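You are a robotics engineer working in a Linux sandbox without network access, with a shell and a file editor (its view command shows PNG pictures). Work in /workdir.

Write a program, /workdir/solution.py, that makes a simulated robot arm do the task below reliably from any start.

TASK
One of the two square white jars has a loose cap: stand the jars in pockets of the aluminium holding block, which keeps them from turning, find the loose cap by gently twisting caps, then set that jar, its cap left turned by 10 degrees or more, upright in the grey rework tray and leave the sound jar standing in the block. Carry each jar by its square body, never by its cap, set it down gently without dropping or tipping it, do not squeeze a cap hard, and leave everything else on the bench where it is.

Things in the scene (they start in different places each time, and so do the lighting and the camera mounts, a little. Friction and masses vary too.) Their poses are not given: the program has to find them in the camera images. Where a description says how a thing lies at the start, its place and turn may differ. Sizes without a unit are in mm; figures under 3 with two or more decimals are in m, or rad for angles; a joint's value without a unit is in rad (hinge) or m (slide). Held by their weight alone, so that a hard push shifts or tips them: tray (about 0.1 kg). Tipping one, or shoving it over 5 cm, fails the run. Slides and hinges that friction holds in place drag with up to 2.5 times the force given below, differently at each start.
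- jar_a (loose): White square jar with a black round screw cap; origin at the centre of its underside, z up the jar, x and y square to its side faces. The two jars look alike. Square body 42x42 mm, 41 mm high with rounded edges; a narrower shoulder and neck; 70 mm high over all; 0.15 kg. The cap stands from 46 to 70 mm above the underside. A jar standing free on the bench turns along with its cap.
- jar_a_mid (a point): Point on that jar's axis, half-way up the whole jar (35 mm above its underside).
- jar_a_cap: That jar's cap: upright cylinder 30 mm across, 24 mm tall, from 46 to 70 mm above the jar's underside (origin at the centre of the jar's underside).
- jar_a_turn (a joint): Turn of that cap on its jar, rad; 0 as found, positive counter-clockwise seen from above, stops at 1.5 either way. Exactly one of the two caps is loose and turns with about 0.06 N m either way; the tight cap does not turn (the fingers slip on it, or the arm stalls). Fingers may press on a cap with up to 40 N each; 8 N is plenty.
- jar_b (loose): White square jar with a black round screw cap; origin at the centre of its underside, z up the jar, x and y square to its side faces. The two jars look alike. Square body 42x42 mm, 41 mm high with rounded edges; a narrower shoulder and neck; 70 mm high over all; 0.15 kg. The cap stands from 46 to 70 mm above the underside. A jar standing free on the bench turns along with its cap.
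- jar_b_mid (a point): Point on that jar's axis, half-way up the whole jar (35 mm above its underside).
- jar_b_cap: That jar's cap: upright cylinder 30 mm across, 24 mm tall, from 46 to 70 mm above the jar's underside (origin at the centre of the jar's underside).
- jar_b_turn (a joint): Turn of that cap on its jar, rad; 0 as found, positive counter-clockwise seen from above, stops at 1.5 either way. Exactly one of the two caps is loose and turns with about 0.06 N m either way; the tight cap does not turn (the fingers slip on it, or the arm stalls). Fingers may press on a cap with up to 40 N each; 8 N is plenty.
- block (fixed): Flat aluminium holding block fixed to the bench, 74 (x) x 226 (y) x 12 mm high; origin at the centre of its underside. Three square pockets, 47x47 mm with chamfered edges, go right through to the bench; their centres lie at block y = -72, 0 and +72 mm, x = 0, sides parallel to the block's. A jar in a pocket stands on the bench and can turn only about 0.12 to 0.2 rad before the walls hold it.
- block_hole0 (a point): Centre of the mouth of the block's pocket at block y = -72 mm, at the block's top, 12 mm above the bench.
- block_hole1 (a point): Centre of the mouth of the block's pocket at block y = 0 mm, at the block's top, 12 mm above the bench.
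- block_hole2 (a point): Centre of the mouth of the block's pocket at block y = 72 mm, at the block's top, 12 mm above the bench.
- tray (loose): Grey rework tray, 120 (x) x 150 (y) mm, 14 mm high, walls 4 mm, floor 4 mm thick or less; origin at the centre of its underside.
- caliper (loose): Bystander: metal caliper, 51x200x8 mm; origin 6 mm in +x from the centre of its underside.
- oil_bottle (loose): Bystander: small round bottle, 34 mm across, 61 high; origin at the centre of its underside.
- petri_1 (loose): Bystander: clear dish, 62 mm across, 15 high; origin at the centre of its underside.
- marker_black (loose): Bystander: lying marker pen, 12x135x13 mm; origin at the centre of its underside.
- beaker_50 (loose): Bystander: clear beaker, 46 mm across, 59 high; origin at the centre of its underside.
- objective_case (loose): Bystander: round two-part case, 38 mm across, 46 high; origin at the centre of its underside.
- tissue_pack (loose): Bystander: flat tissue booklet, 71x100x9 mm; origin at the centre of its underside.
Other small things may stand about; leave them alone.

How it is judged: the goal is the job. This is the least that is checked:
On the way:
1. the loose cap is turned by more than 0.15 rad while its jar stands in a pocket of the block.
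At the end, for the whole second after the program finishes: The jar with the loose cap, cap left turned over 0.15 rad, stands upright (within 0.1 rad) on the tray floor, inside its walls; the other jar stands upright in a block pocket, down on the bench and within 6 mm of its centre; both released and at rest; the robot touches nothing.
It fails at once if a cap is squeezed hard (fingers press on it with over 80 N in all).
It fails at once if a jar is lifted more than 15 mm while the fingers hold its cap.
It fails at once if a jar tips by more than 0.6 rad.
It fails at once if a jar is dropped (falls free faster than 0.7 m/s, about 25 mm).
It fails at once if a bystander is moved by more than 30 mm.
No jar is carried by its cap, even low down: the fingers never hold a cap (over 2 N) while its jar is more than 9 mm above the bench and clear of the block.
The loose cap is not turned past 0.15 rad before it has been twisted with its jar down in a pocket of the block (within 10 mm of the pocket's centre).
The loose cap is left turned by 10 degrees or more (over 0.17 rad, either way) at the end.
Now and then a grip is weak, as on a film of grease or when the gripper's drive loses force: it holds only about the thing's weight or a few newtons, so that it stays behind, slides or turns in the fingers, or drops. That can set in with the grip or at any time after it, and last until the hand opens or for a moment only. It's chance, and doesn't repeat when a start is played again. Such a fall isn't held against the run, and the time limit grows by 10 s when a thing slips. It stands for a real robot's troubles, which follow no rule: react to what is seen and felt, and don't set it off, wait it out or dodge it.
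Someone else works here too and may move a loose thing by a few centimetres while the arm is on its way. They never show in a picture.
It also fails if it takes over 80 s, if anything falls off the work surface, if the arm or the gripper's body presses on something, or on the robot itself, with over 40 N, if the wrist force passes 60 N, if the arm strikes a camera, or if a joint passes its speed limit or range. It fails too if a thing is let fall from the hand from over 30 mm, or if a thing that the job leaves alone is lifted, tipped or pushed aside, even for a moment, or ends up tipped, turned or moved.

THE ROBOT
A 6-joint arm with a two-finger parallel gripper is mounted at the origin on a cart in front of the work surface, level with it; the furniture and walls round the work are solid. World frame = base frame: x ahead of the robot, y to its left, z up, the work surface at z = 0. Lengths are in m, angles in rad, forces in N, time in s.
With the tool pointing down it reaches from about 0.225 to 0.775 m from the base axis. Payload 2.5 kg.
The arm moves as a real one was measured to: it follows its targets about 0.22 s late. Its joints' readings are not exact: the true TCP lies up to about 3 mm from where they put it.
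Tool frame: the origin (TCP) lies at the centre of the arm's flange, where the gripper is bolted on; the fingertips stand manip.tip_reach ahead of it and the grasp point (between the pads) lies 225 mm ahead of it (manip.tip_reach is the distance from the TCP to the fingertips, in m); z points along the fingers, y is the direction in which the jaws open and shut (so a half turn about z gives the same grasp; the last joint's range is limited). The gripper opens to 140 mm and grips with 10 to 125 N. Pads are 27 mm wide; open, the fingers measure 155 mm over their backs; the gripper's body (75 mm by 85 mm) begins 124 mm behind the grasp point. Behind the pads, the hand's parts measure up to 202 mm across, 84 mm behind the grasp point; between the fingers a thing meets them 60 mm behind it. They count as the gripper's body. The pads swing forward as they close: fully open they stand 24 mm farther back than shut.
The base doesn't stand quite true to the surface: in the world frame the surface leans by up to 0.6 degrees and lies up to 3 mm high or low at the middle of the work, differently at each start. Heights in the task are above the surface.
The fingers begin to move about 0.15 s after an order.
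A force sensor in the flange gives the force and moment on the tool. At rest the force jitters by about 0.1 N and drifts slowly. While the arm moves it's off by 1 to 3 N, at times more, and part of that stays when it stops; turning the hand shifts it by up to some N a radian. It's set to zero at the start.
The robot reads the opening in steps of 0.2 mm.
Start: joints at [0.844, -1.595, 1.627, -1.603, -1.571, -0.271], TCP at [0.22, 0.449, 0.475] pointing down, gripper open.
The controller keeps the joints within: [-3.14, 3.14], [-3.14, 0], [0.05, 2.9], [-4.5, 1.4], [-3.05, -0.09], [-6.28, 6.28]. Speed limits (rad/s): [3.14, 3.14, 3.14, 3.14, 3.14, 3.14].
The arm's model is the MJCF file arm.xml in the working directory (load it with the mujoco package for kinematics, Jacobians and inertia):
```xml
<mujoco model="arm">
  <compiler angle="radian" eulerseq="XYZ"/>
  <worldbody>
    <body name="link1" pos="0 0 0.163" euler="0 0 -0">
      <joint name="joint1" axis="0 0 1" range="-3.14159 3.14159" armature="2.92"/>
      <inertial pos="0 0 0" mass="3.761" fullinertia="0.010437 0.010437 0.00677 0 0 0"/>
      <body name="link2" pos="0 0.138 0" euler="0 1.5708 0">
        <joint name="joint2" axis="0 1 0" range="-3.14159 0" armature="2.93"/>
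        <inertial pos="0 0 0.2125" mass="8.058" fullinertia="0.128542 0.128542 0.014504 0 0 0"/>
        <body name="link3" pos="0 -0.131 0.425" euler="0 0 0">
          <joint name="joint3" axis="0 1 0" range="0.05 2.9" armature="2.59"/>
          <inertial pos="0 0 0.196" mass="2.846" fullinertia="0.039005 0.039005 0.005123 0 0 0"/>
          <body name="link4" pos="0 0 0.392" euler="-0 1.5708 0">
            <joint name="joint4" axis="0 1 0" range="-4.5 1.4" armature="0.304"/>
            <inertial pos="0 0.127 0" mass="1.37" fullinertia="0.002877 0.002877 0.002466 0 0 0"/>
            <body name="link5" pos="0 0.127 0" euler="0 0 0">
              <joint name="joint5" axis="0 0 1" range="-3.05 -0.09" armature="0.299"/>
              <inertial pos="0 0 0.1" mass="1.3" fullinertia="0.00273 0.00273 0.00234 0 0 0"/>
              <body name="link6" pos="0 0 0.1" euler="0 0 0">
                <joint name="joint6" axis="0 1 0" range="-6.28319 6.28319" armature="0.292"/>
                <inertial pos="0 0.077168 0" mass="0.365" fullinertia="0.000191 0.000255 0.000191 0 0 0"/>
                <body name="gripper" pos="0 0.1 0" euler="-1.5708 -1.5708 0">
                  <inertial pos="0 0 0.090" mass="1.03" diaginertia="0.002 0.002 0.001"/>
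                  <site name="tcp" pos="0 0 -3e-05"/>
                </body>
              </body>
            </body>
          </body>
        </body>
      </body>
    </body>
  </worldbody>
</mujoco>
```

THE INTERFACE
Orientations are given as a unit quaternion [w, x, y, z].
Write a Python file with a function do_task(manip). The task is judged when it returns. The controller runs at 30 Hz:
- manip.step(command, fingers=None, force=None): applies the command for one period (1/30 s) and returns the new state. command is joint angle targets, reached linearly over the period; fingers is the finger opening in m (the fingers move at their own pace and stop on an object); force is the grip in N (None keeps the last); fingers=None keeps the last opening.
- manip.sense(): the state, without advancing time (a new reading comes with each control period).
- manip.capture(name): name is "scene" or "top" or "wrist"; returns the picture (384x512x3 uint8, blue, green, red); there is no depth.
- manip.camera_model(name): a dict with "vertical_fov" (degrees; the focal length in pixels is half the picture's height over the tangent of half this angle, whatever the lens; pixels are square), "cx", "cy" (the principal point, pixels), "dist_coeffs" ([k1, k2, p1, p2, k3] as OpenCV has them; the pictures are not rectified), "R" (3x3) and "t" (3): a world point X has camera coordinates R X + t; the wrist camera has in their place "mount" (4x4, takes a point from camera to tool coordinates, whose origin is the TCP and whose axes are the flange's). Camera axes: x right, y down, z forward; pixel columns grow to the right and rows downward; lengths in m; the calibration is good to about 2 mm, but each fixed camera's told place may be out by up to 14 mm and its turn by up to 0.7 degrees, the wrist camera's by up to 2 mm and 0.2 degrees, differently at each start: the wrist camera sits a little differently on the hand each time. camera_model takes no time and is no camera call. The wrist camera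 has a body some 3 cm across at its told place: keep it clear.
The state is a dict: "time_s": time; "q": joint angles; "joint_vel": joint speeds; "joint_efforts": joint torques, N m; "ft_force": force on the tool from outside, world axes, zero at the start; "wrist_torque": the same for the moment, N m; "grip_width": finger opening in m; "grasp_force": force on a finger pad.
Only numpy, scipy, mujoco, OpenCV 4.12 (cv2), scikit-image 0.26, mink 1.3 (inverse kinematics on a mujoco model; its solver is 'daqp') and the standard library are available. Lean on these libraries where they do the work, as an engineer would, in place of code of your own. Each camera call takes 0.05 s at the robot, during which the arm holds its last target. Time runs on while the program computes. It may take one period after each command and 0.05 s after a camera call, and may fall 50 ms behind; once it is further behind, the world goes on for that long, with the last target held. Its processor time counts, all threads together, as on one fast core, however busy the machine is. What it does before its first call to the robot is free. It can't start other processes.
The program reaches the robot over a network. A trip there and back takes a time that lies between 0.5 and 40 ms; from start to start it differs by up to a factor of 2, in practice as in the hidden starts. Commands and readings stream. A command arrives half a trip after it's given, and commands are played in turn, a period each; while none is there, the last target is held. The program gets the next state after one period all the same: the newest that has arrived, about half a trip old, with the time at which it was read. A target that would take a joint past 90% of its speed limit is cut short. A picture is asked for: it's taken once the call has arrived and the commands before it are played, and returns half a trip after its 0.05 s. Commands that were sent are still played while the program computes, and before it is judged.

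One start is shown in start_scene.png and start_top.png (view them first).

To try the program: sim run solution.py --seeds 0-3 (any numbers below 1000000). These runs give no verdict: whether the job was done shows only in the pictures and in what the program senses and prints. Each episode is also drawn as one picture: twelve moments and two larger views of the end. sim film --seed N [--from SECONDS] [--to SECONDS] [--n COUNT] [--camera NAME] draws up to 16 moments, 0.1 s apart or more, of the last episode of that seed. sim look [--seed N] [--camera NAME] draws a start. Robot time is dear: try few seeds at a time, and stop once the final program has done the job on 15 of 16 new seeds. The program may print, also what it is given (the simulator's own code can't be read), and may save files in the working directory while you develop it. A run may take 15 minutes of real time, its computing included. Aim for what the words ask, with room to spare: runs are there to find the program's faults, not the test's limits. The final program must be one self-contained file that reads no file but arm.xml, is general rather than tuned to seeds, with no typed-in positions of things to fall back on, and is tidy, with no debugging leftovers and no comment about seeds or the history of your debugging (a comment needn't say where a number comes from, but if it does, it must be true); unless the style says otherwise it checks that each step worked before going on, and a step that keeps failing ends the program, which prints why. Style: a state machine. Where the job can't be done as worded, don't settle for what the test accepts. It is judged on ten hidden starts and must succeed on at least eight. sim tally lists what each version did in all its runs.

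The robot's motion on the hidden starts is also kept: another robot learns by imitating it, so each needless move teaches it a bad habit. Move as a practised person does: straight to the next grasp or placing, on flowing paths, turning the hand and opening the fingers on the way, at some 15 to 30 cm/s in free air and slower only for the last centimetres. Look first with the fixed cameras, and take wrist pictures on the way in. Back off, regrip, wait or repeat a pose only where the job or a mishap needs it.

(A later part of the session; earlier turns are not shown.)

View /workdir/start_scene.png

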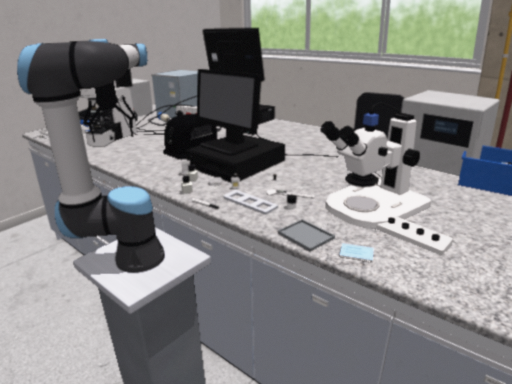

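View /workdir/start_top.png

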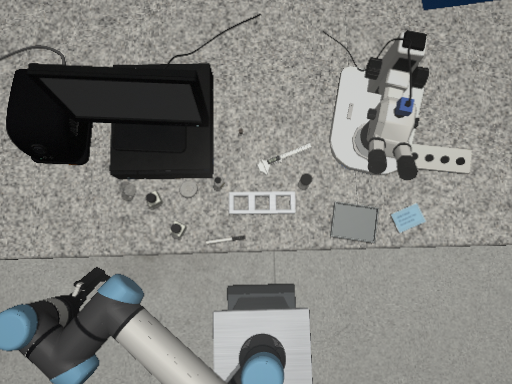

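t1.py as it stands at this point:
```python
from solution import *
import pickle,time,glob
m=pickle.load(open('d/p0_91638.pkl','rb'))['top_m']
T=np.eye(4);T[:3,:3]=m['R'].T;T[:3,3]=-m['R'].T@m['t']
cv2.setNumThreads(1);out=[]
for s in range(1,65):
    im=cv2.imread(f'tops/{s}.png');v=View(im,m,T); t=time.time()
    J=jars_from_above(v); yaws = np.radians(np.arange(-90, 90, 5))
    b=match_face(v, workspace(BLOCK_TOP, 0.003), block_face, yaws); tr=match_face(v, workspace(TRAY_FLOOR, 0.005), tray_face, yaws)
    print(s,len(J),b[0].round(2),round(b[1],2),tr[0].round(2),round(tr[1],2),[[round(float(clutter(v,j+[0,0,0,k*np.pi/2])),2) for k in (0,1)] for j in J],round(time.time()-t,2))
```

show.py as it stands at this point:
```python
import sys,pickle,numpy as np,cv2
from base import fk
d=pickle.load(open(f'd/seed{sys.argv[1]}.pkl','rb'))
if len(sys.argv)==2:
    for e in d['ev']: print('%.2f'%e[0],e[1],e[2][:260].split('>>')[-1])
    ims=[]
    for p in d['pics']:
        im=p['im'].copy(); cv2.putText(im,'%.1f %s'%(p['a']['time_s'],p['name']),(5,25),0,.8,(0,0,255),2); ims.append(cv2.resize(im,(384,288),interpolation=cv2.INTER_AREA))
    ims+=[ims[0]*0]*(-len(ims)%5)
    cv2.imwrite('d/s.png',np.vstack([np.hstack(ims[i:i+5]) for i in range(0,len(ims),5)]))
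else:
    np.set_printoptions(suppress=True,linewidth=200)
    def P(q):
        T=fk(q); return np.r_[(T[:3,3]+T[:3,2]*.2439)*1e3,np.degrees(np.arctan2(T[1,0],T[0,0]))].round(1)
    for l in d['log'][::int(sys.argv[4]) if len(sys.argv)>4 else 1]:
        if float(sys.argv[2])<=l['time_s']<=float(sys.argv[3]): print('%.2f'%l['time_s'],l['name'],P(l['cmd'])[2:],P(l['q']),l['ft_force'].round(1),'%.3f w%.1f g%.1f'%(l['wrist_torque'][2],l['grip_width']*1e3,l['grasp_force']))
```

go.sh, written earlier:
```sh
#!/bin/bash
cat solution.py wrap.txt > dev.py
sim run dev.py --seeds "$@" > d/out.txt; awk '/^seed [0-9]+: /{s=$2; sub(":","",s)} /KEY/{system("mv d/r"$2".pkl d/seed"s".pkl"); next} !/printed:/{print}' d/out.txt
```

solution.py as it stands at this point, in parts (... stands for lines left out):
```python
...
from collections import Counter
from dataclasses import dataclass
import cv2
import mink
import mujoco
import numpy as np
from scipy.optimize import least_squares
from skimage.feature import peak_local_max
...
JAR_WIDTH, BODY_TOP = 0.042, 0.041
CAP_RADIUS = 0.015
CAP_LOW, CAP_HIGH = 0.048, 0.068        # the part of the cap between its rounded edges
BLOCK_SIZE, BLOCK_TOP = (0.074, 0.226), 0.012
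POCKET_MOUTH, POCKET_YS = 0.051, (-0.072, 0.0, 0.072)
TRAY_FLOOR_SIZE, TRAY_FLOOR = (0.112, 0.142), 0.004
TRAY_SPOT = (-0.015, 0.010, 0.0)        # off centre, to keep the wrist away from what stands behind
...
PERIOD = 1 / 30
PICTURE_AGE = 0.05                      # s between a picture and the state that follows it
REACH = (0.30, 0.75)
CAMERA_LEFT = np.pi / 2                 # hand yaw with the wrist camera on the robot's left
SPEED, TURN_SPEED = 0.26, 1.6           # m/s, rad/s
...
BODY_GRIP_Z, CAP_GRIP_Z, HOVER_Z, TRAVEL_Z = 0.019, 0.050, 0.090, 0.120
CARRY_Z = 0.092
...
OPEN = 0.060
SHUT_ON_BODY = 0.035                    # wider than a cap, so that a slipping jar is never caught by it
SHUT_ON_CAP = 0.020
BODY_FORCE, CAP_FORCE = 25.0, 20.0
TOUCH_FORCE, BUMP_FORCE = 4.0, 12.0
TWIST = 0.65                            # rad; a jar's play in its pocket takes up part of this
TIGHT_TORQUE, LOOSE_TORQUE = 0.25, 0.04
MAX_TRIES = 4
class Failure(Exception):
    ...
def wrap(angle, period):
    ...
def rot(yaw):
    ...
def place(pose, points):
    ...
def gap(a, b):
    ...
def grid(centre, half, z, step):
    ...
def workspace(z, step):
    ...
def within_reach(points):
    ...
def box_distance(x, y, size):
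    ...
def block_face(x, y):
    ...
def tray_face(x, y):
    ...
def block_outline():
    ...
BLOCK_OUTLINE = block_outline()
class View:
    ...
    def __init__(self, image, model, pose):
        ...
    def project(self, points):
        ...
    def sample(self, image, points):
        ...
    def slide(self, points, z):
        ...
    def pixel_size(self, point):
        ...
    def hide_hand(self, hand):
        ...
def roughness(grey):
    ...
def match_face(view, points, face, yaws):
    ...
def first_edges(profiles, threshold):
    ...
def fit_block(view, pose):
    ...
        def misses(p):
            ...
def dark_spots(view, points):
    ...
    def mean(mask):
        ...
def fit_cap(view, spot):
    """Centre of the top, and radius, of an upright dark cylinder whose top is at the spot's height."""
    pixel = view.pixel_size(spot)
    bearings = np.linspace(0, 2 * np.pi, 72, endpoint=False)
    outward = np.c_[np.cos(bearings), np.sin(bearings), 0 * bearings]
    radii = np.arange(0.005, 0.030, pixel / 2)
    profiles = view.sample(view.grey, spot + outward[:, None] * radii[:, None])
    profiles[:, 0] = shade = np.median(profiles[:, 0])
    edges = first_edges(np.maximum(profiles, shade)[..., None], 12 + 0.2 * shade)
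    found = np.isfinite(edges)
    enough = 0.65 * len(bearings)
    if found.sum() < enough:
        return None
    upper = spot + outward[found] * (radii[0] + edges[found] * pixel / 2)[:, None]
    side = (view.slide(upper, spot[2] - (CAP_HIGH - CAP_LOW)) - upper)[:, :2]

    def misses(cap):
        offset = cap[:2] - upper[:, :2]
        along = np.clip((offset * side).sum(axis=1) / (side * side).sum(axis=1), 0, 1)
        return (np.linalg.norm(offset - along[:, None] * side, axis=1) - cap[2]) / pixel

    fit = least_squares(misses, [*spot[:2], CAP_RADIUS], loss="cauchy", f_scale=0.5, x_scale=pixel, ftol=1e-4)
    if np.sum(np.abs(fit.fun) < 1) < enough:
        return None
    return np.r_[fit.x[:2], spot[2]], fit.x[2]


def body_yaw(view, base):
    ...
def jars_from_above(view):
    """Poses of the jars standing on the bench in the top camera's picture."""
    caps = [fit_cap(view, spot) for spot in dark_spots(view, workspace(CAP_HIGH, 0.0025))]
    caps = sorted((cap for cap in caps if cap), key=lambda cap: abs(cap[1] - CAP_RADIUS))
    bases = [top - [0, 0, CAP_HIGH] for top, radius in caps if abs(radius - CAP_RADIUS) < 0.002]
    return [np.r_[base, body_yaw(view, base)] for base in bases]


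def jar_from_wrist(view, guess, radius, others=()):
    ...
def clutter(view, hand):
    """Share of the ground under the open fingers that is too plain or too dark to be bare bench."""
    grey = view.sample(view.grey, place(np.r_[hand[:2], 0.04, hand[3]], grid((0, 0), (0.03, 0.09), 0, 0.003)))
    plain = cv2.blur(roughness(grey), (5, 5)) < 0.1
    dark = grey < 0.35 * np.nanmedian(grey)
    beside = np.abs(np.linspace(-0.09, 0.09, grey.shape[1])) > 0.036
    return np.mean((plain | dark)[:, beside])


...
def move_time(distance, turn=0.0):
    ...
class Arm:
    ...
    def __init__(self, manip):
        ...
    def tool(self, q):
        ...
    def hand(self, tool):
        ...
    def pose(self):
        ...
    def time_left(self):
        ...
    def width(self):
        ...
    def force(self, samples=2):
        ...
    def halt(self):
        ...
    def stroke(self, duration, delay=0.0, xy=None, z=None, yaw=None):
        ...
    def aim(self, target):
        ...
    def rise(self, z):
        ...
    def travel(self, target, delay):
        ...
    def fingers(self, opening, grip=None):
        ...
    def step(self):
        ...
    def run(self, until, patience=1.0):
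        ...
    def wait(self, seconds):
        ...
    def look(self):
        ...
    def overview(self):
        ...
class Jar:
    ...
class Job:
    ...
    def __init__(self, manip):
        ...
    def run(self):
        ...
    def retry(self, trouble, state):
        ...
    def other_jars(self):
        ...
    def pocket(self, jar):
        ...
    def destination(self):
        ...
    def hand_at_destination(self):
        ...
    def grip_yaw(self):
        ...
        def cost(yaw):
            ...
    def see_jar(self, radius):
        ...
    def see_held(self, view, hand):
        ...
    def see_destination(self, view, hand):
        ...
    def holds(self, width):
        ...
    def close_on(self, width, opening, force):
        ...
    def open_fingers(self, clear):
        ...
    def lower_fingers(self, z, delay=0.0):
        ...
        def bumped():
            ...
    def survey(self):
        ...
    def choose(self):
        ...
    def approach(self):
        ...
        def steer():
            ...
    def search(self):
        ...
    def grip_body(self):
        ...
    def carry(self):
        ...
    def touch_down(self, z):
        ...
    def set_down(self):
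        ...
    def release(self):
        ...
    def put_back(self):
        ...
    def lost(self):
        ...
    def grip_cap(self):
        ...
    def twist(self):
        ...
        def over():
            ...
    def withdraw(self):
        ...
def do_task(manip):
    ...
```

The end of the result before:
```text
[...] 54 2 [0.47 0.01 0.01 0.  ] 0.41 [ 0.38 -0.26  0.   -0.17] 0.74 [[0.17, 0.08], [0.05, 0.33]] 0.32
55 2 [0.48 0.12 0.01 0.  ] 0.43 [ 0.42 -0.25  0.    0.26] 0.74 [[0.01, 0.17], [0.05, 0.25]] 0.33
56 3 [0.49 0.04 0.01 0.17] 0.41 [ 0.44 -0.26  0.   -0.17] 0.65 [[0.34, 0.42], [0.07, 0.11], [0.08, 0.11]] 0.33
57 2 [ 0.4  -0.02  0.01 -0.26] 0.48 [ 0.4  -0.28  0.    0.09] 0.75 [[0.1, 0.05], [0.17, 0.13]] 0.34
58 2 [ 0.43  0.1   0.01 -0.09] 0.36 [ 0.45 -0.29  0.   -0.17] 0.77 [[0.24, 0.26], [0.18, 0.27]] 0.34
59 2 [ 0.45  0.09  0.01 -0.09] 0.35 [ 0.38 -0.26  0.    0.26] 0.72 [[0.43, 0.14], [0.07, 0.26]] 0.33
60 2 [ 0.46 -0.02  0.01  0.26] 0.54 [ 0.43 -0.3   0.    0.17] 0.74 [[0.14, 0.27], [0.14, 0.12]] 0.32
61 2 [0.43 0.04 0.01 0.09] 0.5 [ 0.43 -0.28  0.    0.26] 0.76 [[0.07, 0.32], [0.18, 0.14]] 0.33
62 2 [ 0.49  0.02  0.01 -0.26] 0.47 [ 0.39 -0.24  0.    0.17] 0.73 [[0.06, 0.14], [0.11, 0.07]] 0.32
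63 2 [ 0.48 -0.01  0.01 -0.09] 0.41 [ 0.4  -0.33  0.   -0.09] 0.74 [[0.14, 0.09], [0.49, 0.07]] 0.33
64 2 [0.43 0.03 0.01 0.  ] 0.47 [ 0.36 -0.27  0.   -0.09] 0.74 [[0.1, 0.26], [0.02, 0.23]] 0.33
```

```bash
cd /workdir; python - <<'E'
s=open('solution.py').read()
s=s.replace('''    """Centre of the top, and radius, of an upright dark cylinder whose top is at the spot's height."""''','''    """Fits an upright dark cylinder whose top is at the spot's height; None if there is none.

    Returns the centre of its top, its radius, and the number of outline points that fit.
    """''')
s=s.replace('''    if np.sum(np.abs(fit.fun) < 1) < enough:
        return None
    return np.r_[fit.x[:2], spot[2]], fit.x[2]''','''    fitting = np.sum(np.abs(fit.fun) < 1)
    return (np.r_[fit.x[:2], spot[2]], fit.x[2], fitting) if fitting >= enough else None''')
s=s.replace('''key=lambda cap: abs(cap[1] - CAP_RADIUS))''','''key=lambda cap: -cap[2])''').replace('for top, radius in caps','for top, radius, _ in caps')
s=s.replace("in the top camera's picture.","in the top camera's picture, the surest first.")
s=s.replace("(5, 5)) < 0.1","(5, 5)) < -0.1")
open('solution.py','w').write(s)
E
sed -i 's/print(s,len(J),.*/print(s,[j[:2].round(2).tolist() for j in J],[[round(float(clutter(v,j+[0,0,0,k*np.pi\/2])),2) for k in (0,1)] for j in J[:2]])/' t1.py; python t1.py | awk 'NR<21||NR==39||NR==48||NR==56'; ./go.sh 1; python show.py 1
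```

View /workdir/d/s.png

```text
1 [[0.45, 0.43], [0.45, 0.22]] [[0.03, 0.04], [0.02, 0.0]]
2 [[0.49, 0.39], [0.39, 0.31]] [[0.05, 0.05], [0.01, 0.15]]
3 [[0.45, 0.34], [0.38, 0.29]] [[0.09, 0.05], [0.07, 0.1]]
4 [[0.39, 0.4], [0.4, 0.31]] [[0.06, 0.03], [0.02, 0.08]]
5 [[0.48, 0.38], [0.37, 0.25]] [[0.07, 0.14], [0.03, 0.28]]
6 [[0.41, 0.41], [0.48, 0.28]] [[0.03, 0.03], [0.02, 0.04]]
7 [[0.38, 0.4], [0.41, 0.24]] [[0.02, 0.19], [0.06, 0.01]]
8 [[0.41, 0.43], [0.42, 0.24]] [[0.03, 0.03], [0.07, 0.03]]
9 [[0.43, 0.41], [0.39, 0.25]] [[0.06, 0.03], [0.0, 0.14]]
10 [[0.39, 0.44], [0.43, 0.33]] [[0.03, 0.04], [0.03, 0.05]]
11 [[0.36, 0.31], [0.48, 0.31]] [[0.01, 0.21], [0.03, 0.14]]
12 [[0.4, 0.43], [0.47, 0.33], [0.58, 0.17]] [[0.03, 0.16], [0.01, 0.04]]
13 [[0.4, 0.41], [0.43, 0.21]] [[0.03, 0.15], [0.02, 0.05]]
14 [[0.41, 0.23], [0.41, 0.39]] [[0.01, 0.01], [0.01, 0.02]]
15 [[0.43, 0.36], [0.38, 0.32]] [[0.02, 0.06], [0.07, 0.14]]
16 [[0.39, 0.37], [0.39, 0.24]] [[0.08, 0.02], [0.03, 0.16]]
17 [[0.38, 0.34], [0.4, 0.24]] [[0.06, 0.14], [0.01, 0.09]]
18 [[0.5, 0.4], [0.38, 0.21]] [[0.16, 0.07], [0.01, 0.17]]
19 [[0.47, 0.42], [0.38, 0.28]] [[0.04, 0.03], [0.16, 0.03]]
20 [[0.4, 0.39], [0.46, 0.23], [0.48, 0.28], [0.53, -0.05]] [[0.05, 0.0], [0.01, 0.02]]
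39 [[0.38, 0.23], [0.42, 0.33], [0.59, 0.16]] [[0.0, 0.26], [0.0, 0.01]]
48 [[0.47, 0.4], [0.35, 0.19], [0.56, 0.44]] [[0.17, 0.03], [0.32, 0.0]]
56 [[0.43, 0.3], [0.42, 0.38], [0.57, 0.18]] [[0.02, 0.04], [0.08, 0.02]]
seed 1: ran (14.69 s, 0.33 s of it while the program computed)
  peaks (forces smoothed over 0.04 s; joint_speed as a share of its limit): {'wrist_N': 39.17, 'joint_speed': 0.34}
    stopped: the fingers bumped into something on the way to a cap
seed 1 drawn, picture: /workdir/pics/film_4_1.png
1 run
0.00 g 
0.00    survey  [array([454.2, 433.7,   0. ,   4. ]), array([449.9, 215. ,   0. ,  86. ])] [468.  36.  12.   5.] [ 440. -200.    4.    0.]
0.00 choose 
0.00 approach 
1.46    see_jar True [462.3 420.9   3.6   6. ] hand [407.6 437.8 149.4  91.3] goal [454.2 433.7  90.   94. ]
1.84    see_jar True [ 4.635e+02  4.197e+02 -4.000e-01  6.000e+00] hand [454.9 427.4 102.4  94.9] goal [462.3 420.9  90.   96. ]
1.84 grip_body 
2.94 carry 
3.30    see_held True [  0.3  -0.3 -19.5]
5.28    see_held True [  0.6  -0.3 -18.5]
5.28    see_destination True [477.3  20.3  11.7   4.2] hand [474.3   1.8 111.3  95. ]
5.28 set_down 
5.90    see_held True [  0.5  -0.3 -18.7]
5.90    see_destination True [477.3  20.6  11.8   4.3] hand [482.  -50.5  77.7  94.3]
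6.93    touch_down 0.0010908721015586431 [-7.5  5.3 27. ]
6.93 release 
7.18    see_jar True [483.3 -51.6   0.7   2. ] hand [482.5 -51.8  19.   94.3] goal [482.5 -51.8  19.6  94.3]
7.18 choose 
7.18 approach 
8.73    see_jar True [459.7 200.7  -0.7  78. ] hand [464.1 158.2 111.6  86.5] goal [459.2 199.4  89.7  86. ]
9.05    see_jar True [4.598e+02 2.013e+02 4.000e-01 8.000e+01] hand [460.  194.8  97.4  83.7] goal [459.7 200.7  89.7  78. ]
9.05 grip_body 
10.15 carry 
10.51    see_held True [ -0.   -0.4 -19.5]
11.53    see_held True [ -0.1  -0.3 -19.6]
11.53    see_destination True [477.4  20.3  12.8   4.4] hand [475.1  53.8 112.   93. ]
11.53 set_down 
12.07    see_held True [ -0.   -0.3 -19.4]
12.07    see_destination True [477.1  20.8  11.7   4.2] hand [477.5  20.7  79.2  94.4]
13.14    touch_down 0.0010849696029908568 [-2.5  0.1 16.6]
13.14 release 
13.39    see_jar True [477.6  20.4   0.8   2. ] hand [476.8  20.8  19.6  94.2] goal [476.7  20.8  20.2  94.2]
13.39 choose 
13.39 grip_cap
```

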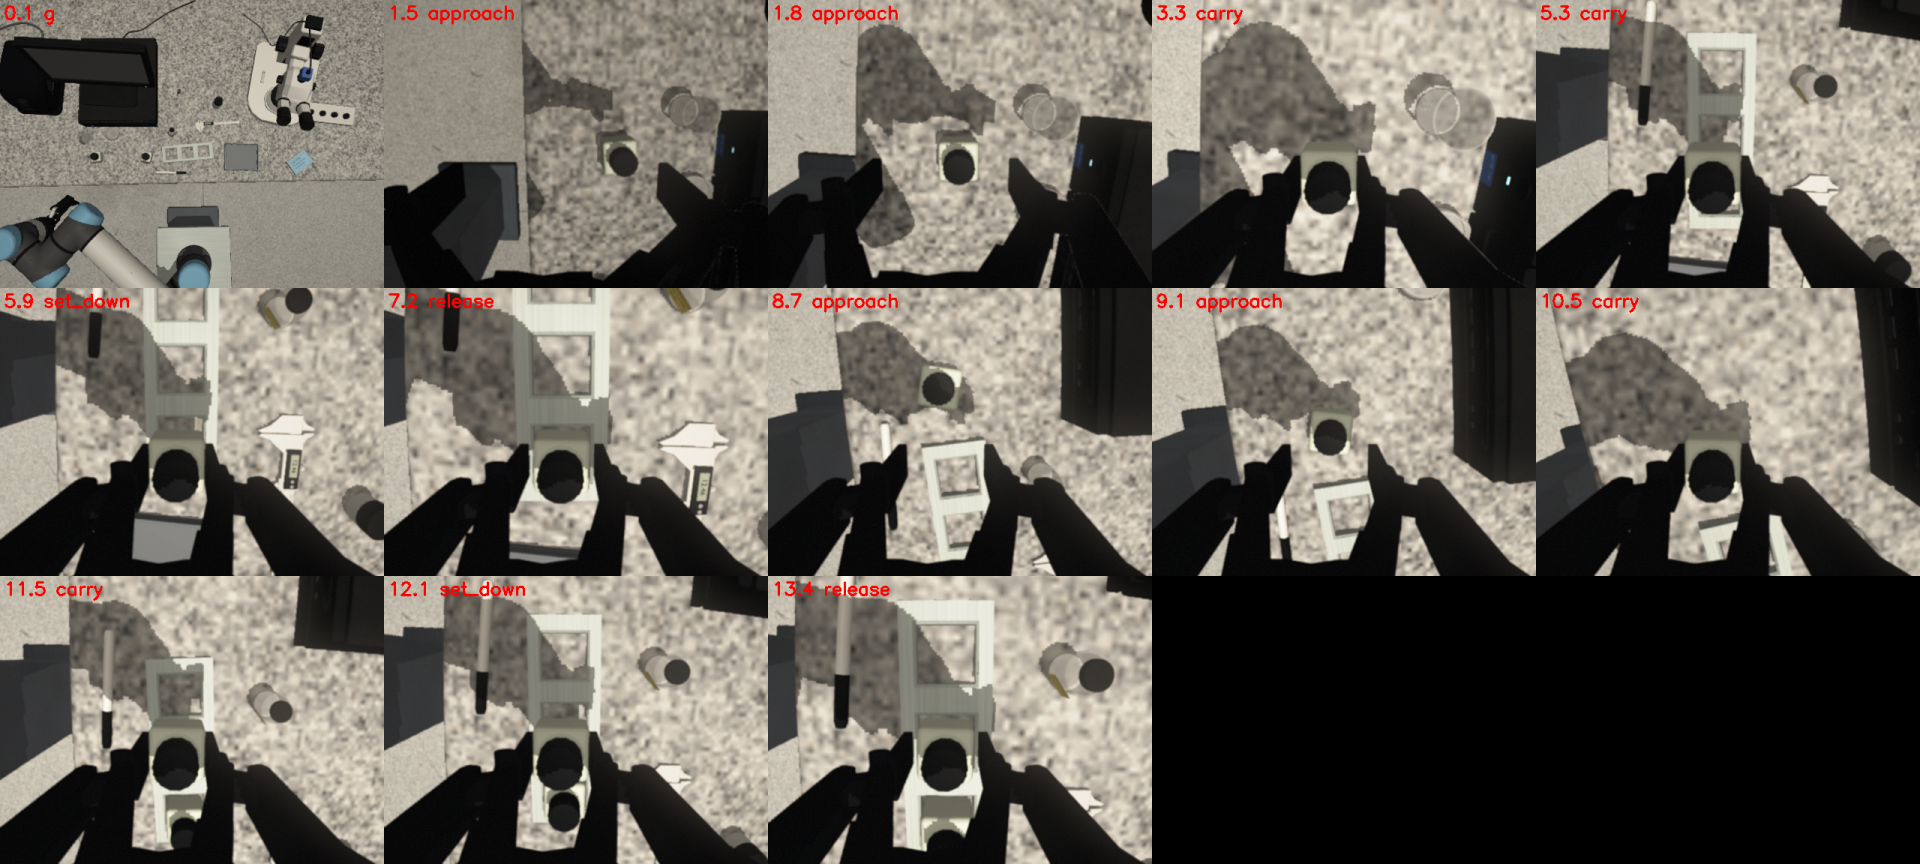

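```bash
cd /workdir; python show.py 1 5.2 7.6; python show.py 1 2.3 3.5
```

```text
5.20 carry [111.4  95. ] [474.1  18.2 111.3  95. ] [ 1.2  2.1 -1.4] -0.019 w41.0 g24.9
5.23 carry [111.4  95. ] [474.2  11.3 111.3  95. ] [ 1.8  3.2 -2.1] -0.021 w41.0 g24.9
5.32 set_down [111.4  95. ] [474.4  -3.9 111.3  95. ] [ 0.9  1.1 -1. ] -0.012 w41.0 g24.9
5.35 set_down [111.4  94.9] [474.4  -8.8 111.3  95. ] [ 1.2  0.5 -1.5] -0.019 w41.0 g24.9
5.38 set_down [111.4  94.9] [474.4 -13.  111.3  95. ] [ 1.   1.5 -2.3] -0.014 w41.0 g24.9
5.42 set_down [110.8  94.8] [474.5 -16.9 111.2  95. ] [ 1.4  1.9 -2.4] -0.020 w41.0 g24.9
5.45 set_down [109.3  94.7] [474.6 -20.6 111.3  95. ] [ 1.4  2.1 -1.8] -0.022 w41.0 g24.9
5.48 set_down [106.8  94.6] [474.9 -24.2 111.2  94.9] [ 1.1  2.6 -1.4] -0.008 w41.0 g24.9
5.52 set_down [103.6  94.5] [475.4 -27.7 111.   94.9] [ 1.2  2.3 -0.5] -0.004 w41.0 g24.9
5.55 set_down [99.7 94.4] [476.  -31.  110.5  94.8] [ 1.9  2.  -0.7] -0.015 w41.0 g24.9
5.58 set_down [95.3 94.3] [476.7 -34.1 109.6  94.8] [ 1.5  2.3 -0.9] -0.020 w41.0 g24.9
5.62 set_down [90.4 94.3] [477.4 -37.  108.3  94.7] [ 0.9  2.7 -0.7] -0.011 w41.0 g24.9
5.65 set_down [85.3 94.2] [478.2 -39.7 106.4  94.6] [ 1.8  2.1 -1.4] -0.013 w41.0 g24.9
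5.68 set_down [79.9 94.2] [479.  -42.1 103.9  94.6] [ 1.4  2.1 -1. ] -0.013 w41.0 g24.9
5.72 set_down [74.4 94.2] [479.7 -44.3 101.   94.5] [ 0.9  1.7 -1.4] -0.017 w41.0 g24.9
5.75 set_down [69.  94.2] [480.4 -46.1  97.5  94.4] [ 1.7  2.9 -0.9] -0.023 w41.0 g24.9
5.78 set_down [63.7 94.2] [480.9 -47.5  93.6  94.4] [ 1.8  1.9 -1.2] -0.017 w41.0 g24.9
5.82 set_down [58.6 94.2] [481.3 -48.6  89.4  94.3] [ 1.   1.8 -1.4] -0.021 w41.0 g24.9
5.85 set_down [54.  94.2] [481.6 -49.5  84.8  94.3] [ 1.4  1.7 -1. ] -0.022 w41.0 g24.9
5.93 set_down [49.8 94.2] [482.1 -50.9  73.1  94.3] [ 1.6  1.8 -2.1] -0.022 w41.0 g24.9
5.97 set_down [46.2 94.2] [482.  -51.2  68.9  94.3] [ 0.2  1.7 -2.1] -0.020 w41.0 g24.9
6.00 set_down [43.3 94.2] [482.1 -51.4  65.1  94.3] [ 0.5  1.  -0.9] -0.027 w41.0 g24.9
6.03 set_down [41.  94.2] [482.2 -51.6  61.5  94.2] [ 1.5  1.1 -0.4] -0.023 w41.0 g24.9
6.07 set_down [39.5 94.3] [482.3 -51.7  58.   94.2] [ 2.   1.4 -0.5] -0.024 w41.0 g24.9
6.10 set_down [38.8 94.3] [482.3 -51.8  54.7  94.2] [ 1.2  2.3 -1.3] -0.011 w41.0 g24.9
6.13 set_down [38.1 94.3] [482.3 -51.8  51.7  94.2] [ 1.8  2.4 -1.8] -0.016 w41.0 g24.9
6.17 set_down [37.2 94.3] [482.2 -51.8  48.9  94.2] [ 1.5  1.6 -1.7] -0.009 w41.0 g24.9
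6.20 set_down [36.3 94.3] [482.2 -51.8  46.5  94.2] [ 0.9  2.6 -1.3] -0.009 w41.0 g24.9
6.23 set_down [35.3 94.3] [482.2 -51.8  44.5  94.3] [ 1.2  2.6 -1.5] -0.012 w41.0 g24.9
6.27 set_down [34.2 94.3] [482.2 -51.7  42.8  94.3] [ 1.1  2.1 -1.1] -0.017 w41.0 g24.9
6.30 set_down [33.1 94.3] [482.3 -51.7  41.3  94.3] [ 1.5  2.  -1.7] -0.023 w41.0 g24.9
6.33 set_down [31.9 94.3] [482.3 -51.7  39.8  94.3] [ 1.   2.2 -1.7] -0.012 w41.0 g24.9
6.37 set_down [30.7 94.3] [482.3 -51.7  38.5  94.3] [ 1.1  1.9 -1.7] -0.023 w41.0 g24.9
6.40 set_down [29.5 94.3] [482.4 -51.7  37.2  94.3] [ 1.3  2.3 -0.7] -0.012 w41.0 g24.9
6.43 set_down [28.3 94.3] [482.3 -51.7  36.   94.3] [ 1.8  2.6 -0.9] -0.019 w41.0 g24.9
6.47 set_down [27.1 94.3] [482.3 -51.7  34.7  94.3] [ 1.5  2.  -1.5] -0.011 w41.0 g24.9
6.50 set_down [25.9 94.3] [482.3 -51.7  33.5  94.3] [ 1.8  1.5 -1.3] -0.009 w41.0 g24.9
6.53 set_down [24.7 94.3] [482.3 -51.7  32.3  94.3] [ 1.6  2.1 -1.2] -0.011 w41.0 g24.9
6.57 set_down [23.5 94.3] [482.3 -51.7  31.1  94.3] [ 1.5  2.4 -1.1] -0.010 w41.0 g24.9
6.60 set_down [22.3 94.3] [482.3 -51.7  29.9  94.3] [ 1.6  2.1 -1.4] -0.022 w41.0 g24.9
6.63 set_down [21.2 94.3] [482.3 -51.7  28.7  94.3] [ 1.8  1.9 -1. ] -0.016 w41.0 g24.9
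6.67 set_down [20.2 94.3] [482.3 -51.7  27.5  94.3] [ 1.2  1.7 -0.5] -0.021 w41.0 g24.9
6.70 set_down [19.2 94.3] [482.3 -51.7  26.3  94.3] [ 0.8  1.2 -0.8] -0.016 w41.0 g24.9
6.73 set_down [18.4 94.3] [482.3 -51.7  25.1  94.3] [ 1.2  1.3 -0.8] -0.027 w41.0 g24.9
6.77 set_down [17.8 94.3] [482.3 -51.7  24.   94.3] [ 1.4  1.6 -0.9] -0.013 w41.0 g24.9
6.80 set_down [17.3 94.3] [482.3 -51.7  22.9  94.3] [ 1.3  2.2 -1.9] -0.018 w41.0 g24.9
6.83 set_down [16.8 94.3] [482.3 -51.7  21.9  94.3] [ 1.3  2.2 -1.9] -0.014 w41.0 g24.9
6.87 set_down [16.3 94.3] [482.3 -51.7  20.9  94.3] [ 1.8  2.4 -1.4] -0.018 w41.0 g24.9
6.90 set_down [15.8 94.3] [482.3 -51.7  20.1  94.3] [ 1.5  2.  -1.5] -0.022 w41.0 g24.9
6.93 set_down [15.3 94.3] [482.5 -51.8  19.6  94.3] [-7.5  5.3 27. ] -0.026 w41.0 g27.1
6.97 release [19.6 94.3] [482.9 -51.9  19.5  94.3] [-9.   6.1 37.1] -0.030 w41.0 g28.0
7.00 release [19.6 94.3] [483.2 -52.1  19.4  94.3] [-9.   5.9 36.9] -0.068 w41.0 g27.9
7.03 release [19.6 94.3] [483.3 -52.1  19.4  94.3] [-10.    6.5  38.5] -0.089 w41.0 g28.1
7.07 release [19.6 94.3] [483.3 -52.1  19.5  94.3] [-6.5  5.  28.8] -0.069 w41.0 g27.3
7.10 release [19.6 94.3] [483.2 -52.   19.5  94.3] [1.3 2.5 0.5] -0.023 w43.3 g0.0
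7.13 release [19.6 94.3] [482.8 -51.9  19.1  94.3] [1.  2.3 0.5] -0.023 w50.9 g0.0
7.22 approach [20.3 94.3] [482.5 -51.8  19.   94.3] [1.5 2.2 0.4] -0.008 w60.0 g0.0
7.25 approach [22.2 94.3] [482.5 -51.8  19.1  94.3] [1.3 1.8 0.3] -0.013 w60.0 g0.0
7.28 approach [25.4 94.3] [482.5 -51.8  19.3  94.3] [1.6 1.6 0. ] -0.009 w60.0 g0.0
7.32 approach [29.5 94.3] [482.4 -51.8  19.6  94.3] [1.3 1.6 0.1] -0.023 w60.0 g0.0
7.35 approach [34.5 94.3] [482.4 -51.7  20.3  94.3] [ 0.9  1.4 -0.4] -0.023 w60.0 g0.0
7.38 approach [40.2 94.3] [482.3 -51.7  21.5  94.3] [ 1.1  1.6 -0.6] -0.011 w60.0 g0.0
7.42 approach [46.5 94.3] [482.3 -51.7  23.2  94.3] [ 1.2  1.7 -1.2] -0.004 w60.0 g0.0
7.45 approach [53.3 94.3] [482.3 -51.7  25.7  94.3] [ 1.6  2.1 -0.7] -0.017 w60.0 g0.0
7.48 approach [60.4 94.3] [482.3 -51.7  28.8  94.3] [ 1.5  1.9 -0.9] -0.020 w60.0 g0.0
7.52 approach [67.6 94.3] [482.4 -51.7  32.6  94.3] [ 1.   1.8 -0.8] -0.035 w60.0 g0.0
7.55 approach [74.9 94.3] [482.4 -51.8  37.1  94.3] [ 1.   1.2 -1.2] -0.007 w60.0 g0.0
7.58 approach [82.1 94.3] [482.5 -51.8  42.1  94.3] [ 1.   1.9 -1. ] -0.018 w60.0 g0.0
2.31 grip_body [33.1 96. ] [463.4 420.3  64.2  96. ] [2.2 2.2 1.3] -0.012 w60.0 g0.0
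2.34 grip_body [28.9 96. ] [463.5 420.2  59.4  96. ] [1.4 2.6 0.9] -0.014 w60.0 g0.0
2.38 grip_body [25.2 96. ] [463.6 420.1  54.7  96. ] [1.6 2.5 1.1] -0.005 w60.0 g0.0
2.41 grip_body [22.3 96. ] [463.6 420.1  49.9  96. ] [1.6 1.7 0.8] -0.035 w60.0 g0.0
2.44 grip_body [20.1 96. ] [463.6 420.   45.2  96. ] [1.  1.8 0.3] -0.019 w60.0 g0.0
2.48 grip_body [18.8 96. ] [463.6 419.9  40.7  96. ] [ 1.6  1.9 -0.3] -0.016 w60.0 g0.0
2.51 grip_body [18.6 96. ] [463.6 419.9  36.6  96. ] [1.2 2.9 0.2] -0.027 w60.0 g0.0
2.54 grip_body [18.6 96. ] [463.5 419.8  32.9  96. ] [ 1.3  2.5 -0.1] -0.004 w60.0 g0.0
2.58 grip_body [18.6 96. ] [463.5 419.8  29.8  96. ] [ 1.7  2.8 -0.5] -0.023 w60.0 g0.0
2.61 grip_body [18.6 96. ] [463.4 419.7  27.1  96. ] [1.3 2.4 0.3] -0.014 w60.0 g0.0
2.64 grip_body [18.6 96. ] [463.4 419.7  25.   96. ] [1.8 2.3 0.3] -0.015 w60.0 g0.0
2.67 grip_body [18.6 96. ] [463.4 419.7  23.5  96. ] [1.8 1.9 0.3] -0.003 w60.0 g0.0
2.71 grip_body [18.6 96. ] [463.4 419.7  22.3  96. ] [1.5 1.7 0.4] -0.005 w60.0 g0.0
2.74 grip_body [18.6 96. ] [463.4 419.7  21.3  96. ] [1.2 1.8 0.3] -0.024 w60.0 g0.0
2.77 grip_body [18.6 96. ] [463.4 419.7  20.6  96. ] [1.2 2.1 0.5] -0.006 w60.0 g0.0
2.81 grip_body [18.6 96. ] [463.4 419.7  20.1  96. ] [1.4 2.2 0.5] -0.026 w60.0 g0.0
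2.84 grip_body [18.6 96. ] [463.4 419.7  19.7  96. ] [1.5 2.3 0.3] -0.014 w57.7 g0.0
2.88 grip_body [18.6 96. ] [463.4 419.7  19.4  96. ] [1.4 2.4 0.2] -0.011 w50.0 g0.0
2.91 grip_body [18.6 96. ] [463.4 419.7  19.2  96. ] [-3.8  0.5  7.1] -0.064 w41.9 g6.3
2.94 grip_body [18.6 96. ] [463.7 419.9  19.4  96. ] [0.6 1.1 7.6] -0.006 w41.0 g25.9
2.98 carry [19.3 96. ] [463.7 419.8  19.3  96. ] [-0.5  1.   7.9] -0.011 w41.0 g25.7
3.01 carry [21.2 96. ] [463.7 419.8  19.3  96. ] [-0.6  0.9  8.2] -0.014 w41.0 g25.7
3.04 carry [24.4 96. ] [463.7 419.8  19.4  96. ] [0.  1.2 5.9] -0.016 w41.0 g25.6
3.08 carry [28.5 96. ] [463.6 419.8  19.5  96. ] [ 1.7  2.5 -0.6] -0.023 w41.0 g25.0
3.11 carry [33.5 96. ] [463.4 419.7  19.8  96. ] [ 1.3  1.8 -2.6] -0.018 w41.0 g24.9
3.14 carry [39.1 96. ] [463.2 419.6  20.6  96. ] [ 1.4  2.1 -2.6] -0.018 w41.0 g24.9
3.17 carry [45.4 96. ] [463.2 419.5  22.2  96. ] [ 1.6  1.8 -2.9] -0.013 w41.0 g24.9
3.21 carry [52. 96.] [463.1 419.5  24.6  96. ] [ 2.3  1.8 -4.1] -0.011 w41.0 g24.9
3.24 carry [59. 96.] [463.2 419.5  27.7  96. ] [ 1.4  2.5 -3.8] -0.031 w41.0 g24.9
3.33 carry [66. 96.] [463.4 419.7  39.2  96. ] [ 0.8  2.1 -2.4] -0.021 w41.0 g24.9
3.37 carry [73. 96.] [463.6 419.8  43.4  96. ] [ 1.   2.1 -2. ] -0.009 w41.0 g25.0
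3.40 carry [79.9 96. ] [463.6 419.8  47.4  96. ] [ 1.7  1.6 -2.1] -0.021 w41.0 g24.9
3.43 carry [86.4 96. ] [463.5 419.7  51.7  96. ] [ 1.8  1.9 -2.3] -0.014 w41.0 g24.9
3.47 carry [92.5 96. ] [463.5 419.7  56.3  96. ] [ 1.5  2.3 -2.5] -0.027 w41.0 g24.9
3.50 carry [98. 96.] [463.5 419.5  61.4  96. ] [ 1.1  2.6 -3.1] -0.040 w41.0 g24.9
```

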